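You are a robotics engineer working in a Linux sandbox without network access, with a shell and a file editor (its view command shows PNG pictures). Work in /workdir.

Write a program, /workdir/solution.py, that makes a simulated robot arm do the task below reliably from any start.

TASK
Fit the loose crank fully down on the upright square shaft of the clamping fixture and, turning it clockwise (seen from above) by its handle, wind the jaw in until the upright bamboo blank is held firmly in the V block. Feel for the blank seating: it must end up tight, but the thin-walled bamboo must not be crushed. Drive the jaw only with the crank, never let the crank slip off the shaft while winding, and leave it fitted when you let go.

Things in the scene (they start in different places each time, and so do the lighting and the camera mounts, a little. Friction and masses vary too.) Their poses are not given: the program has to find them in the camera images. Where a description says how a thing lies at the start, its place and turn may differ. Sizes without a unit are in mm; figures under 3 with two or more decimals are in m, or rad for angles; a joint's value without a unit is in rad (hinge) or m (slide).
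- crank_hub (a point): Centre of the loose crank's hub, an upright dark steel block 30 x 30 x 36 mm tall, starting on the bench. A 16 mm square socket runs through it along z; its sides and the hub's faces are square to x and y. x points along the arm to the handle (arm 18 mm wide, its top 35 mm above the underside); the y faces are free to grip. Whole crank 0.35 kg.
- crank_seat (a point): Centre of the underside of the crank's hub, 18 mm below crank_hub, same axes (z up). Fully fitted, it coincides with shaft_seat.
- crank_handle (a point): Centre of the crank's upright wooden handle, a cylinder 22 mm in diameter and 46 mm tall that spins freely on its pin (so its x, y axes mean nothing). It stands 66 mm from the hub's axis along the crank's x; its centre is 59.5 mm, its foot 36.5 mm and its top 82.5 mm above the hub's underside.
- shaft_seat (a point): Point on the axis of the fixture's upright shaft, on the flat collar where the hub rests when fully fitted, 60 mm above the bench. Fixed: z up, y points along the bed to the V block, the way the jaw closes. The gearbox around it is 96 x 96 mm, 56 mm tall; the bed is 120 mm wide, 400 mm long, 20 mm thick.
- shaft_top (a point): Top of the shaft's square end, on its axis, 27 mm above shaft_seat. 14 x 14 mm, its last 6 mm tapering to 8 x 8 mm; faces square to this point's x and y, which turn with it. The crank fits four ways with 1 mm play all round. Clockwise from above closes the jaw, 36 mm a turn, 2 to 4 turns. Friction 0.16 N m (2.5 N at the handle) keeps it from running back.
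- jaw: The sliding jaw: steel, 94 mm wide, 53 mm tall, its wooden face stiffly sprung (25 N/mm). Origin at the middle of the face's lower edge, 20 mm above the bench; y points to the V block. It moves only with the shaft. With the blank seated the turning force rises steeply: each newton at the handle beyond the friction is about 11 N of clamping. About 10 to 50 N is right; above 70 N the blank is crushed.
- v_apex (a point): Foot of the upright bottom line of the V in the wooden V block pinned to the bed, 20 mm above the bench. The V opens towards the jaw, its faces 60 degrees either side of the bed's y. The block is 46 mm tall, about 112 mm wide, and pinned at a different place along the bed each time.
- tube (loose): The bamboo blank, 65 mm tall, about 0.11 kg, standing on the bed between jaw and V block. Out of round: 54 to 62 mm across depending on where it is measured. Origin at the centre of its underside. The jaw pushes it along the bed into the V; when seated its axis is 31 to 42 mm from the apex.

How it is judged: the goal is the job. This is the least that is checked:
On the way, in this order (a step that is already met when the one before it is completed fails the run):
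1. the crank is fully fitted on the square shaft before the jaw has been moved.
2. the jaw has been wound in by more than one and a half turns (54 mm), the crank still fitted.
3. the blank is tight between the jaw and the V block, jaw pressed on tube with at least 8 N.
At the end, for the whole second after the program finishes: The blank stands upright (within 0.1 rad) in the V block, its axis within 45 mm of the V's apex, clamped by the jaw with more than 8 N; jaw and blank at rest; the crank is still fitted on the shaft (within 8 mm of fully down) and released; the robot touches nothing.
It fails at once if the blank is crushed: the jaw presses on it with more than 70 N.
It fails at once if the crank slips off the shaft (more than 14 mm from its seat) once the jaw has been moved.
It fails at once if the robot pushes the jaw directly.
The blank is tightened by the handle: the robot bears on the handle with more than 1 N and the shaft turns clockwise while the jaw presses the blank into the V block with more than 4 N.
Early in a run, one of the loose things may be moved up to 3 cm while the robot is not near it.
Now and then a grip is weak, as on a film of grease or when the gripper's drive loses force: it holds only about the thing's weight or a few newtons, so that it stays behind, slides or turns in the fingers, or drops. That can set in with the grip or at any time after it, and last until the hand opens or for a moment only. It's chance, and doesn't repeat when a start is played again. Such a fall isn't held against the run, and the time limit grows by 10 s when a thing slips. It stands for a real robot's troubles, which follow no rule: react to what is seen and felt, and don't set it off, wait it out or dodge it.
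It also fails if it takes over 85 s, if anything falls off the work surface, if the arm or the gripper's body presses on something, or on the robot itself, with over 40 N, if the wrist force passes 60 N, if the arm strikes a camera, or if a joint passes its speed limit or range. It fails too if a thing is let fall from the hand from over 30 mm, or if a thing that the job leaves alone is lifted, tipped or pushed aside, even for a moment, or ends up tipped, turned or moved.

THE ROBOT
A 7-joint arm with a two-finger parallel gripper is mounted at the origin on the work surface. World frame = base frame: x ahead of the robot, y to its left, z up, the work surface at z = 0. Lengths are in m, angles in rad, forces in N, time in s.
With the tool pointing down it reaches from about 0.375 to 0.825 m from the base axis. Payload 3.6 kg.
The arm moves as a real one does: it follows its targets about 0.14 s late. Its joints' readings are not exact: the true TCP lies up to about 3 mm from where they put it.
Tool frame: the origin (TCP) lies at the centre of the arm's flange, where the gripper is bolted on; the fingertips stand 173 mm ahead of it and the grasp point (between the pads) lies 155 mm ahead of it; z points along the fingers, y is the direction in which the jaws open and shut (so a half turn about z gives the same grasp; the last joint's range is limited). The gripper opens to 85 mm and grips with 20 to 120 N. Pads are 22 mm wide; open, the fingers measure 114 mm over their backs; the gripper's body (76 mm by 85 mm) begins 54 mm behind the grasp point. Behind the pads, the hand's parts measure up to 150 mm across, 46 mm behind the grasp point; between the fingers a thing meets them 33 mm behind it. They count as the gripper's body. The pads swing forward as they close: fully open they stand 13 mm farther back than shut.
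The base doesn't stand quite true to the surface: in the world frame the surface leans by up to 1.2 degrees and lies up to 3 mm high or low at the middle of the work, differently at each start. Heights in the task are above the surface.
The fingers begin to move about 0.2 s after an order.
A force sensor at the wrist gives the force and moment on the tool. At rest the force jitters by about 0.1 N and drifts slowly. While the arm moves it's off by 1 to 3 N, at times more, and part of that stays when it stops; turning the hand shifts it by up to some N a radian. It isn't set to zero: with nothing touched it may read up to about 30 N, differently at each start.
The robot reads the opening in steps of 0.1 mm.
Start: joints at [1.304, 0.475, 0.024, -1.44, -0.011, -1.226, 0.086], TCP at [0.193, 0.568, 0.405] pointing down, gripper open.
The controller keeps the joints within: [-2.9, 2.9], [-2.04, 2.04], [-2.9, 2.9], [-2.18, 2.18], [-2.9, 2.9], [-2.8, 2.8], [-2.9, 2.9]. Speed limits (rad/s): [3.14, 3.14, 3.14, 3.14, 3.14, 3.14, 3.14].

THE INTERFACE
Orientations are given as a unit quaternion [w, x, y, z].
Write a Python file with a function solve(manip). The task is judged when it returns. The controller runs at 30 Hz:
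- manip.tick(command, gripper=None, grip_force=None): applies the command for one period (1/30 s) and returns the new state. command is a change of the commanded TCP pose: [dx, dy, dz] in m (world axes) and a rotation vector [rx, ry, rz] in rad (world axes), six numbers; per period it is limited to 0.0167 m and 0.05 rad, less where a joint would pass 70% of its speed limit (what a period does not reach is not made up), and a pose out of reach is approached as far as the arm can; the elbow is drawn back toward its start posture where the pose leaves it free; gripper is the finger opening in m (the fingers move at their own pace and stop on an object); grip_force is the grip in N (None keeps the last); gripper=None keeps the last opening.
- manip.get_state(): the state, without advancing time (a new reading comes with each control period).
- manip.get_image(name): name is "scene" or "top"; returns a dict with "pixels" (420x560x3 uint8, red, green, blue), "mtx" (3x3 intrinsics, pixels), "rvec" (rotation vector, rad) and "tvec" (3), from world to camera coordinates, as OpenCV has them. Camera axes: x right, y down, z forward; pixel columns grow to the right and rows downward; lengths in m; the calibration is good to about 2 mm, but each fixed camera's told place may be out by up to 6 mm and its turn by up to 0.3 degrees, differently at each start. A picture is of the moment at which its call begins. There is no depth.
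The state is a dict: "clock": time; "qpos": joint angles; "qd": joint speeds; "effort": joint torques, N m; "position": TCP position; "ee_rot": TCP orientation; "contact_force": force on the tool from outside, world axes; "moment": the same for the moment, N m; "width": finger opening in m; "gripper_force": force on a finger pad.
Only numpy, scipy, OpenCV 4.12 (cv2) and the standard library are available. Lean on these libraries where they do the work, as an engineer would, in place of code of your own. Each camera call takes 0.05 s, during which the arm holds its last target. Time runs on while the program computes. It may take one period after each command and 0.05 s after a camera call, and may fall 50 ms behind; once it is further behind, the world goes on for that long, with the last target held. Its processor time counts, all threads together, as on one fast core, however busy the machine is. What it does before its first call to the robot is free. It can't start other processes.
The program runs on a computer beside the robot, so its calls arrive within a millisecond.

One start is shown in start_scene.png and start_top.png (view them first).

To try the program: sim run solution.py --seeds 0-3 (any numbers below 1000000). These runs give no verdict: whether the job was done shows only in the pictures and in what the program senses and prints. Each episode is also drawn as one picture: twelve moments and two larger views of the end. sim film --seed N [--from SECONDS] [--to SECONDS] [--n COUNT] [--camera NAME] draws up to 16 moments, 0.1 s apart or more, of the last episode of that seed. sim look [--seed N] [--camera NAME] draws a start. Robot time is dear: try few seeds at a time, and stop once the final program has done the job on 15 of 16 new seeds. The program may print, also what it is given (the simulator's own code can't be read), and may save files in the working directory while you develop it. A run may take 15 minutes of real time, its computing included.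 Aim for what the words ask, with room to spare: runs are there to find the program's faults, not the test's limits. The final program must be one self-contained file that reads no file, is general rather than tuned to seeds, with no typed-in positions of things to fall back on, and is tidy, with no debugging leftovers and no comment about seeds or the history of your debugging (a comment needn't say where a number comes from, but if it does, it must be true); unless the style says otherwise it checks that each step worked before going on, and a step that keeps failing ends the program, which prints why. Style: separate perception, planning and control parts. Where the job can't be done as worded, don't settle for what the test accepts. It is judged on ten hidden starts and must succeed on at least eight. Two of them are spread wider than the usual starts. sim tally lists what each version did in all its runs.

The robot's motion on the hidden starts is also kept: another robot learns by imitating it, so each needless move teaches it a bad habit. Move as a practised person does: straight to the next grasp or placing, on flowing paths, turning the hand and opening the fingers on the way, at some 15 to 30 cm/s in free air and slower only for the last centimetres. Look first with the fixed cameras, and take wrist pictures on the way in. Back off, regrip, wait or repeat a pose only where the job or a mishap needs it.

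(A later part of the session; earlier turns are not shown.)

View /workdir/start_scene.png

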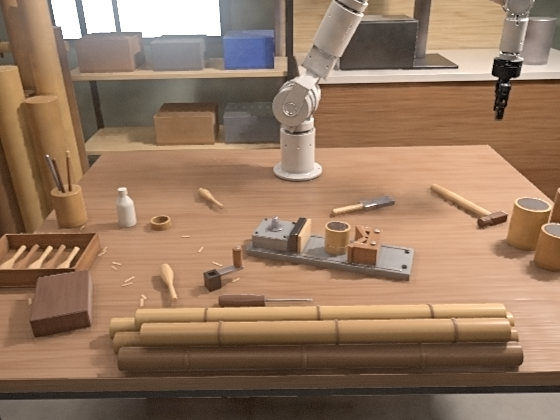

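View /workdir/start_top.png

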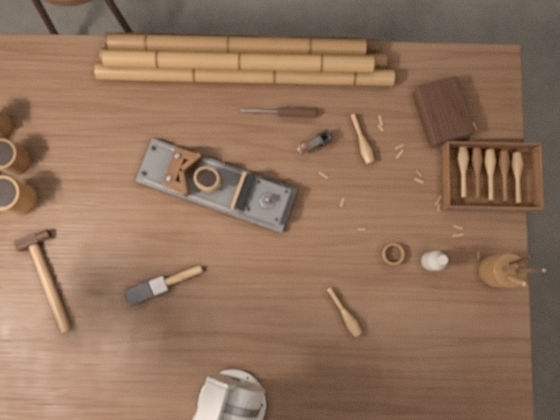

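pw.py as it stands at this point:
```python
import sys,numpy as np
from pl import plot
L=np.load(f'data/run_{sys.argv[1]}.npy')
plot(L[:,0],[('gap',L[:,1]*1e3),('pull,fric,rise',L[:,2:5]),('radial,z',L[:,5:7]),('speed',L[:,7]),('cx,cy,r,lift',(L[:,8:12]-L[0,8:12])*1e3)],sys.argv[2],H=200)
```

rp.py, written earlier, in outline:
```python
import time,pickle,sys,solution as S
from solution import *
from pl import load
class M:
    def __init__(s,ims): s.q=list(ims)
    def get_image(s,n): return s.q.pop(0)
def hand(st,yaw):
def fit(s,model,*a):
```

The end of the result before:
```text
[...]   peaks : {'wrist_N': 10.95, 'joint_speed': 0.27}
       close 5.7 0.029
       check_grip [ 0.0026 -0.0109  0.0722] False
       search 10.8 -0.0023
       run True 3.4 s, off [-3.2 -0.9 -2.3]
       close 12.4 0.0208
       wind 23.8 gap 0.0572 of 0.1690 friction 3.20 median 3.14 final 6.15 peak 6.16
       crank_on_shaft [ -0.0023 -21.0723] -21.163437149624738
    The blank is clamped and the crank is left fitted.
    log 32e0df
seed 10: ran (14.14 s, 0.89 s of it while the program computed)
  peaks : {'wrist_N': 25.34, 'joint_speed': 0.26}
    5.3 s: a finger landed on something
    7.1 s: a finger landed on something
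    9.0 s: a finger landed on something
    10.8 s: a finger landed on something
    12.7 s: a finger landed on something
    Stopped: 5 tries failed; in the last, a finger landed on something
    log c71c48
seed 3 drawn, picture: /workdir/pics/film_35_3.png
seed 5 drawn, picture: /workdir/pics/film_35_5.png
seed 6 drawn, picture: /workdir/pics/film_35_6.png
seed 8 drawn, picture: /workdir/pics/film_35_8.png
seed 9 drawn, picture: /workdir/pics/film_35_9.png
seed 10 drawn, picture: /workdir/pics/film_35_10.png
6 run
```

```bash
cd /workdir; python3 pw.py a1a009 a.png; python3 pw.py bc5794 b.png; python3 pl.py data/run_c71c48.pkl 3.5 8 c.png; cat > zz.py <<'E'
from rp import *
D,I=load(sys.argv[1]);T=[]
for k in map(int,sys.argv[2:]):
    n,st,im=I[k];v=View(n,im);h=hand(st,0).p;u,w=v.project(np.r_[h[:2],.04]).astype(int)
    T.append(cv2.resize(cv2.getRectSubPix(v.pixels,(120,120),(int(u),int(w))),None,fx=4,fy=4,interpolation=cv2.INTER_CUBIC));print(n,st['clock'],h)
cv2.imwrite('z.png',np.hstack(T)[...,::-1].clip(0,255).astype(np.uint8))
E
python3 zz.py data/run_c71c48.pkl 2 3 -2 -1
```

View /workdir/z.png

View /workdir/a.png

View /workdir/b.png

View /workdir/c.png

```text
scene 4.225 [ 0.4042 -0.3458  0.1188]
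scene 6.0083 [ 0.4156 -0.3735  0.0956]
top 12.7417 [ 0.4171 -0.375   0.0355]
scene 12.7917 [ 0.4177 -0.3744  0.0352]
```

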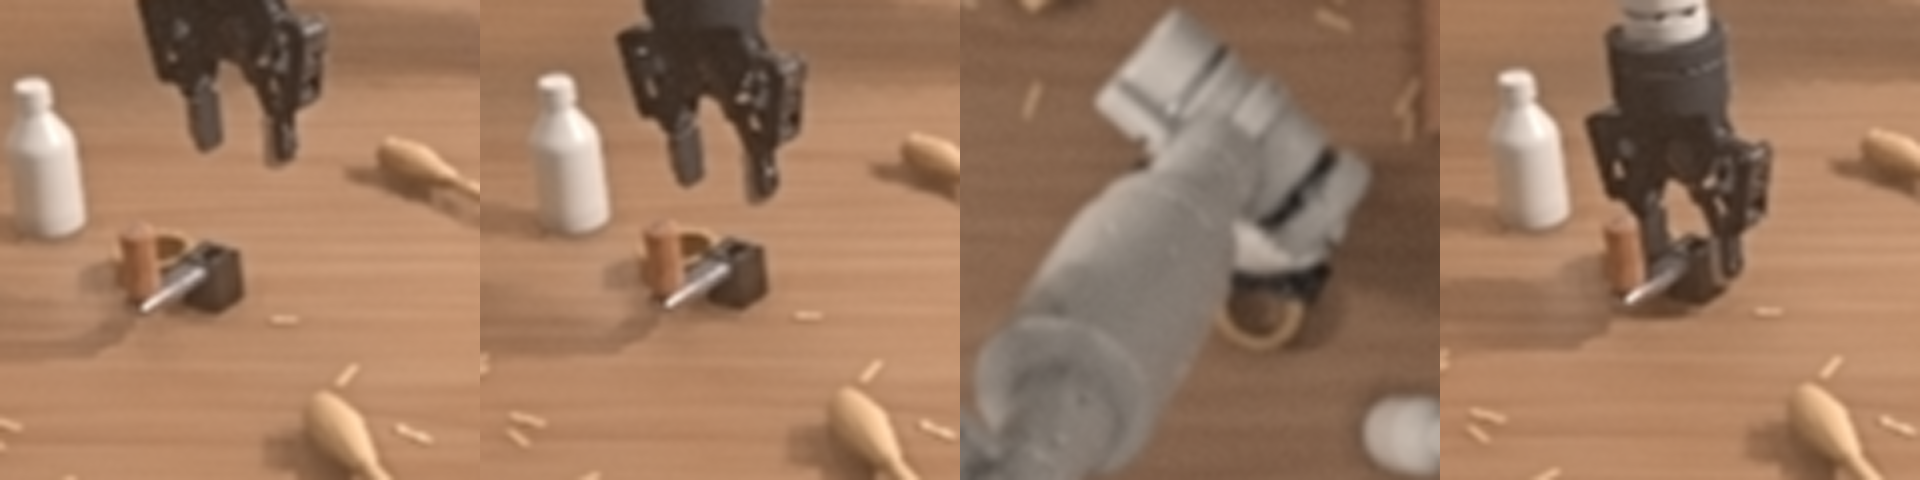

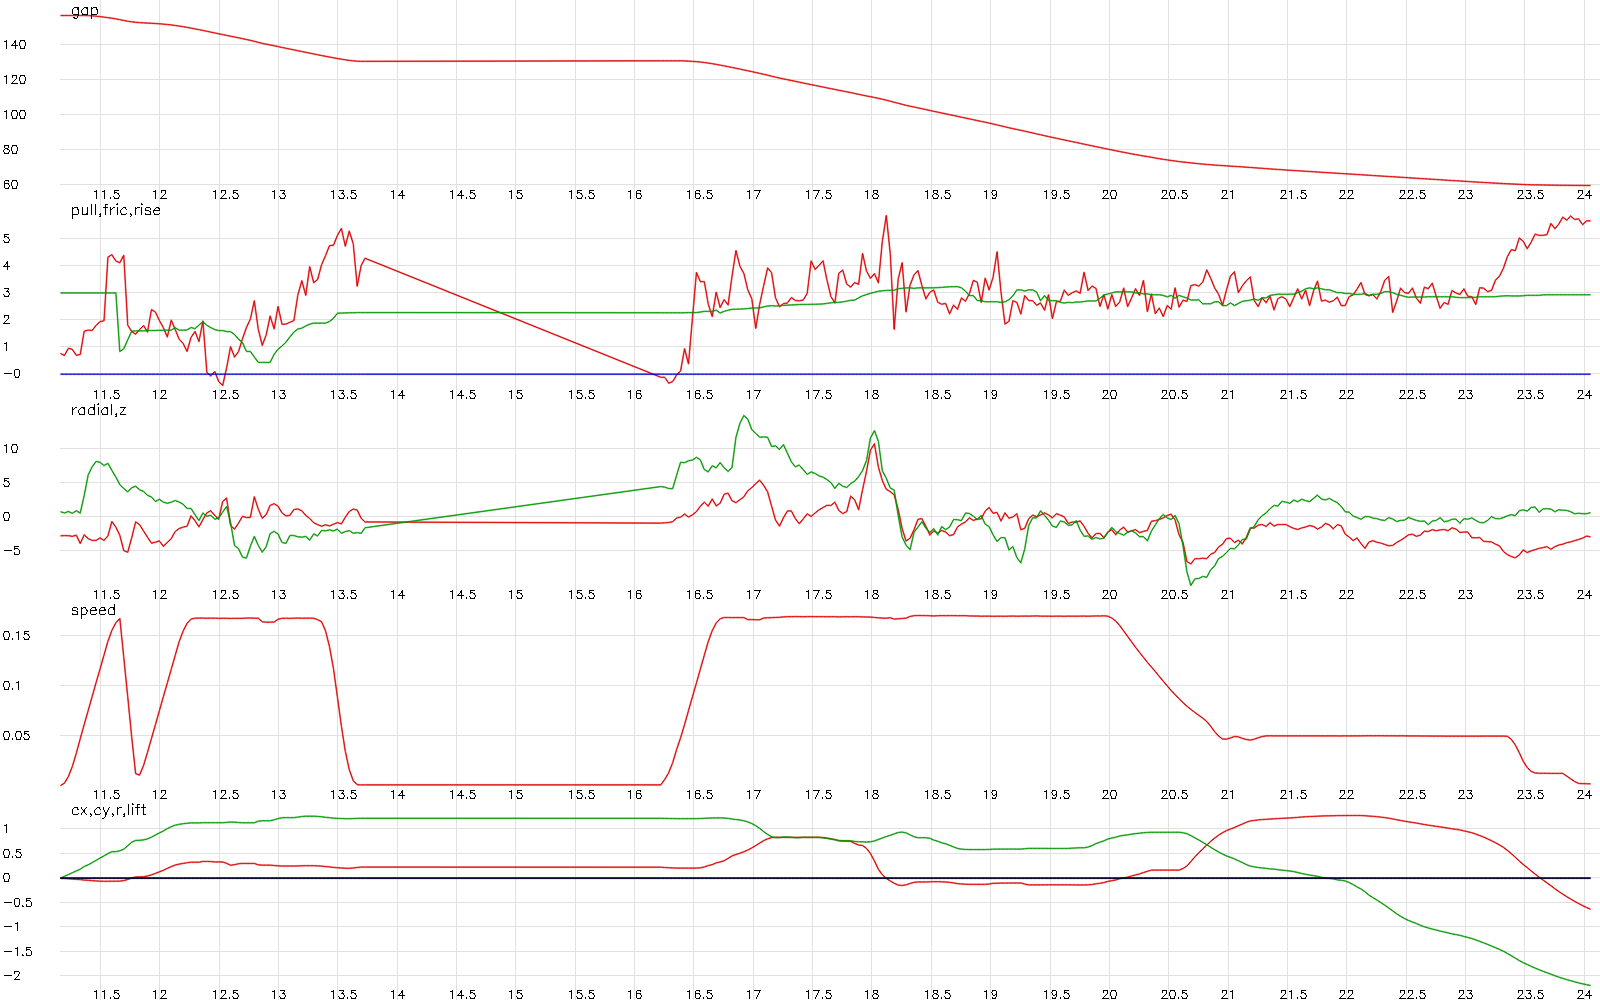

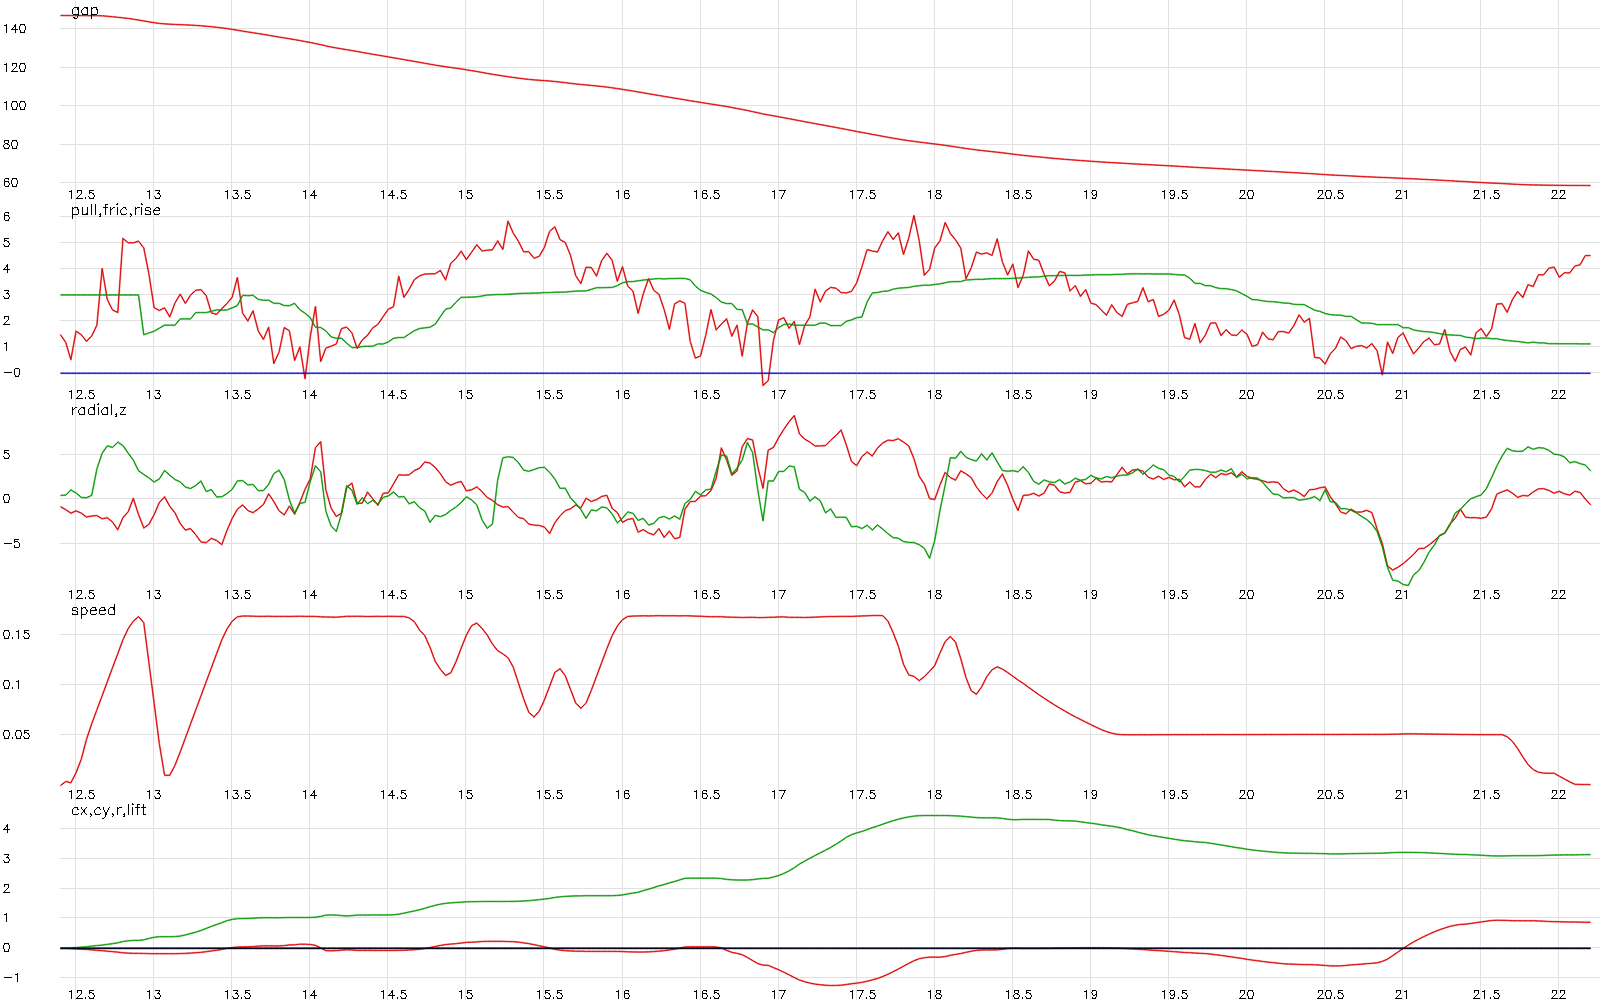

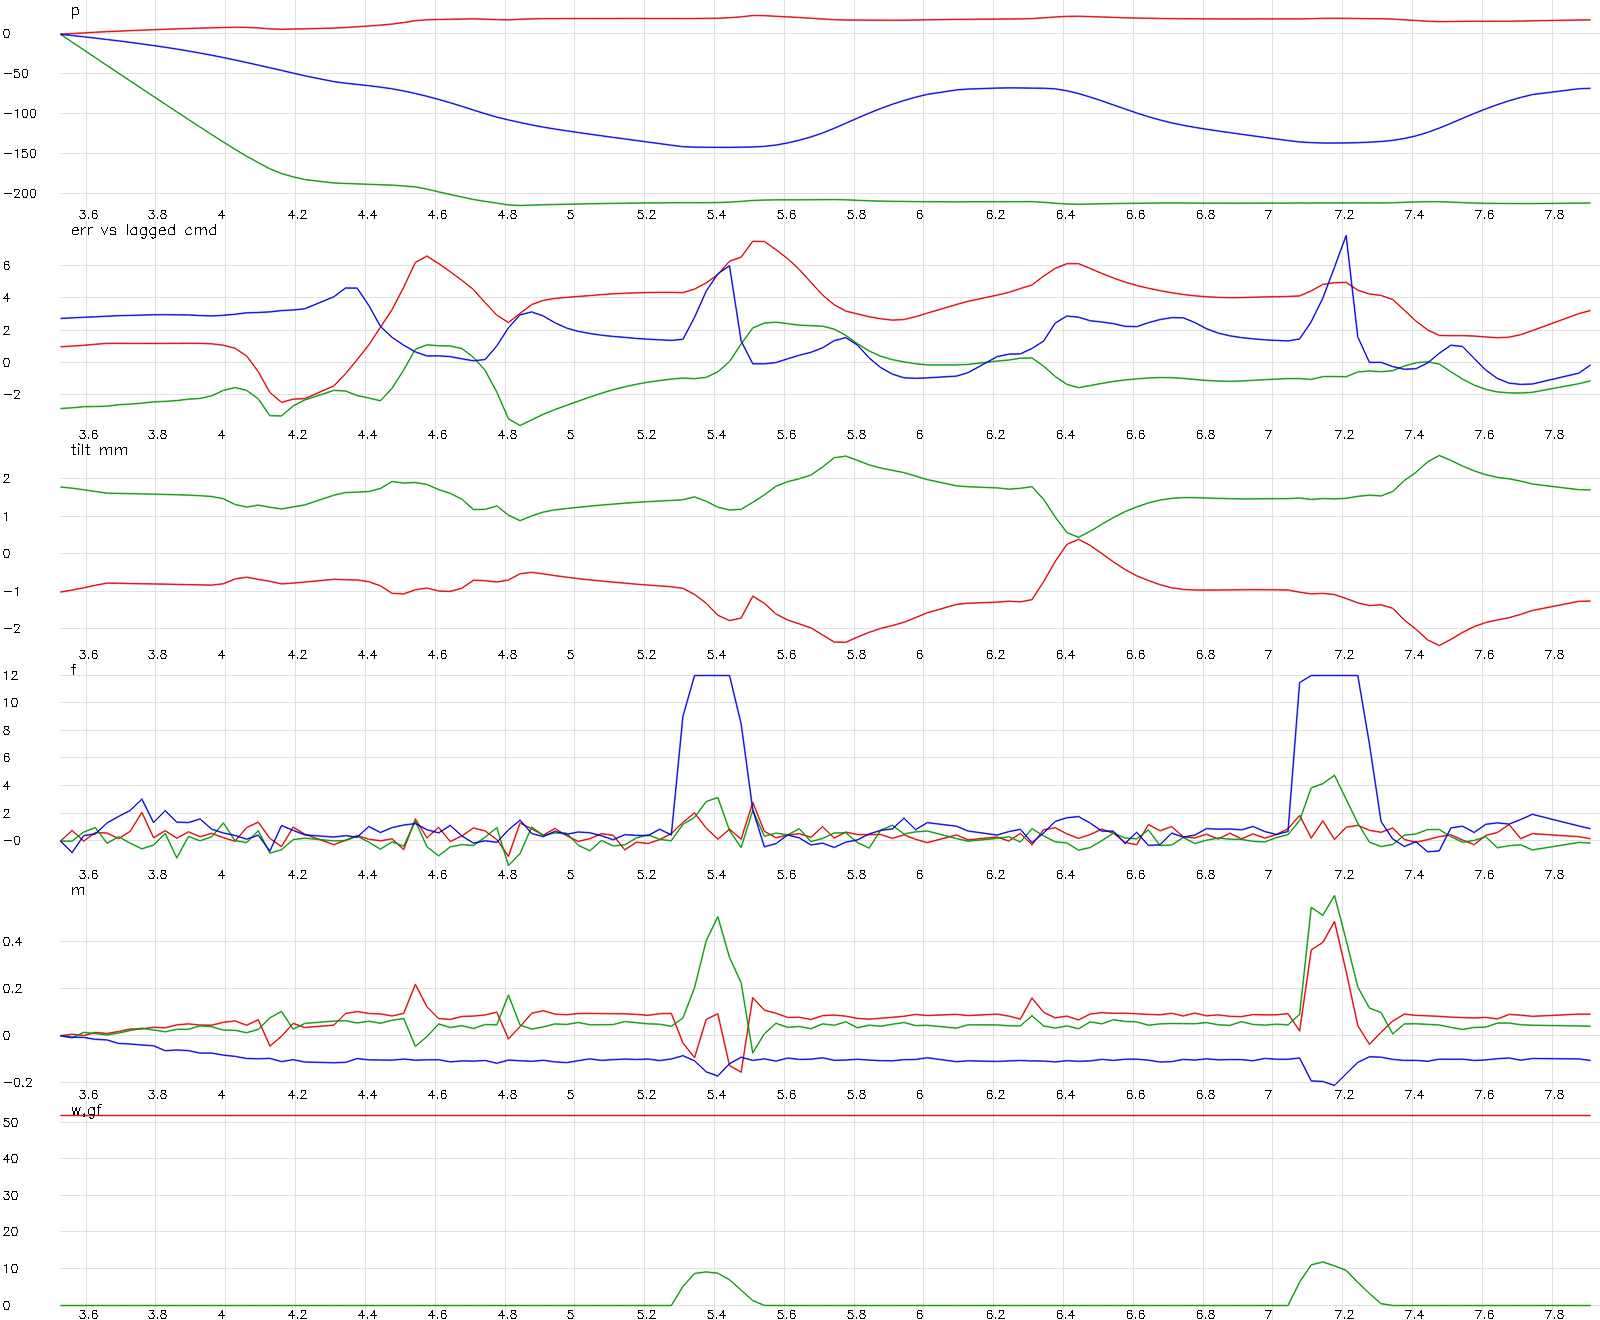

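```bash
cd /workdir; for n in 4d69ae 1468ce a1a009 bc5794 32e0df c71c48; do cp data/run_$n.pkl data/c_$n.pkl; cp data/run_$n.npy data/c_$n.npy; done; python3 - <<'E'
from rp import *
for n,t in (('a1a009',11.2),('bc5794',12.4)):
    D,I=load(f'data/c_{n}.pkl');k=np.searchsorted(D['t'],t);f0=np.median(D['f'][k-8:k-3],0)
    print(np.c_[D['t'],D['f']-f0,D['width']*1e3,np.linalg.norm(np.gradient(D['p'],axis=0),axis=1)*30][k-20:k+1].round(2))
ims=[]
for s in (0,1,5,6,7,10):
    d=pickle.load(open(f'data/s{s}.pkl','rb'));v=View('top',d['top'][0])
    p=v.plan(upright(0,0,.02),(.2,-.65),(.6,.55),.002)
    q=cv2.GaussianBlur(p,(0,0),.7);b=cv2.medianBlur(q.astype(np.uint8),41).astype(np.float32)
    pale=q[...,1]/b[...,1]-1;hue=(q[...,1]-q[...,2])/(q[...,0]+5);hue=hue-(b[...,1]-b[...,2])/(b[...,0]+5)
    m=np.dstack([(pale>.1)*255,(hue>.035)*255,0*pale])
    ims.append(np.vstack([p,m]))
D,I=load('data/c_c71c48.pkl')
cv2.imwrite('z.png',np.hstack(ims)[...,::-1].astype(np.uint8))
for i in (0,-2):
    a=I[i][2]['pixels'][235:270,395:440].astype(float);print(a[22,5:40,0])
E
```

View /workdir/z.png

```text
[[10.56  0.76 -0.35  0.1  51.98  0.15]
 [10.59 -0.38 -4.85  0.15 51.98  0.1 ]
 [10.62 -0.01 -2.18  0.15 51.98  0.03]
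 [10.66 -0.04 -1.36  0.12 51.98  0.03]
 [10.69 -0.27 -1.7  -0.19 51.98  0.05]
 [10.72  0.31 -1.58 -0.57 51.98  0.05]
 [10.76 -0.09 -0.7  -0.37 51.98  0.04]
 [10.79  0.25 -0.48 -0.28 51.98  0.03]
 [10.82  0.43 -0.25 -0.41 51.98  0.03]
 [10.86  0.86  1.23 -0.01 51.98  0.01]
 [10.89  0.41 -0.01  0.12 48.46  0.02]
 [10.92  0.05 -0.22  0.16 43.74  0.02]
 [10.96  0.01 -0.24  0.   38.75  0.01]
 [10.99  0.   -0.04 -0.15 33.75  0.01]
 [11.02 -0.14  0.    0.2  28.76  0.01]
 [11.06 -0.03  0.05 -0.07 23.76  0.01]
 [11.09  0.33  0.3   1.03 20.79  0.01]
 [11.12  0.23 -0.46  1.06 20.79  0.01]
 [11.16  0.15  0.01  0.94 20.79  0.  ]
 [11.19  0.09 -0.03  0.77 20.79  0.  ]
 [11.22  0.35  0.02  0.97 20.79  0.  ]]
[[11.73  0.77  0.05  0.94 51.98  0.16]
 [11.77  0.44  0.09  0.84 51.98  0.15]
 [11.8   0.45 -0.65  0.73 51.98  0.14]
 [11.83  0.56 -1.78  0.11 51.98  0.1 ]
 [11.87  0.6  -2.27  0.31 51.98  0.04]
 [11.9  -1.25 -1.06  0.38 51.98  0.01]
 [11.93  0.76 -0.71 -0.3  51.98  0.04]
 [11.97  0.84  0.21 -0.09 51.98  0.04]
 [12.    0.47  0.33  0.09 51.98  0.03]
 [12.03  0.77  0.18 -0.11 51.98  0.02]
 [12.07  0.49 -0.23 -0.26 51.98  0.02]
 [12.1   0.1   0.1  -0.03 51.98  0.02]
 [12.13  0.    0.    0.   48.46  0.02]
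 [12.17 -0.27  0.77  0.1  43.74  0.  ]
 [12.2  -0.02  0.15 -0.06 38.75  0.01]
 [12.23  0.32 -0.18 -0.17 33.75  0.01]
 [12.27  0.38 -0.35  0.06 28.76  0.01]
 [12.3   0.03  0.02  0.09 23.76  0.01]
 [12.33  0.27  0.77  0.86 20.79  0.01]
 [12.37  0.24 -0.11  1.2  20.79  0.01]
 [12.4   0.65 -0.15  0.7  20.79  0.01]]
[145. 155. 151. 125. 101.  96.  95.  97. 103. 105. 110. 111. 113. 122. 127. 134. 137. 139. 140. 140. 136. 139. 138. 137. 140. 136. 141. 138. 143. 138. 135. 135. 133. 137. 135.]
[148. 132. 108.  90.  94.  97.  99.  96.  99.  98. 104. 107. 115. 118. 123. 132. 131. 129. 131. 133. 131. 130. 132. 130. 126. 129. 131. 126. 132. 127. 129. 124. 126. 124. 127.]
```

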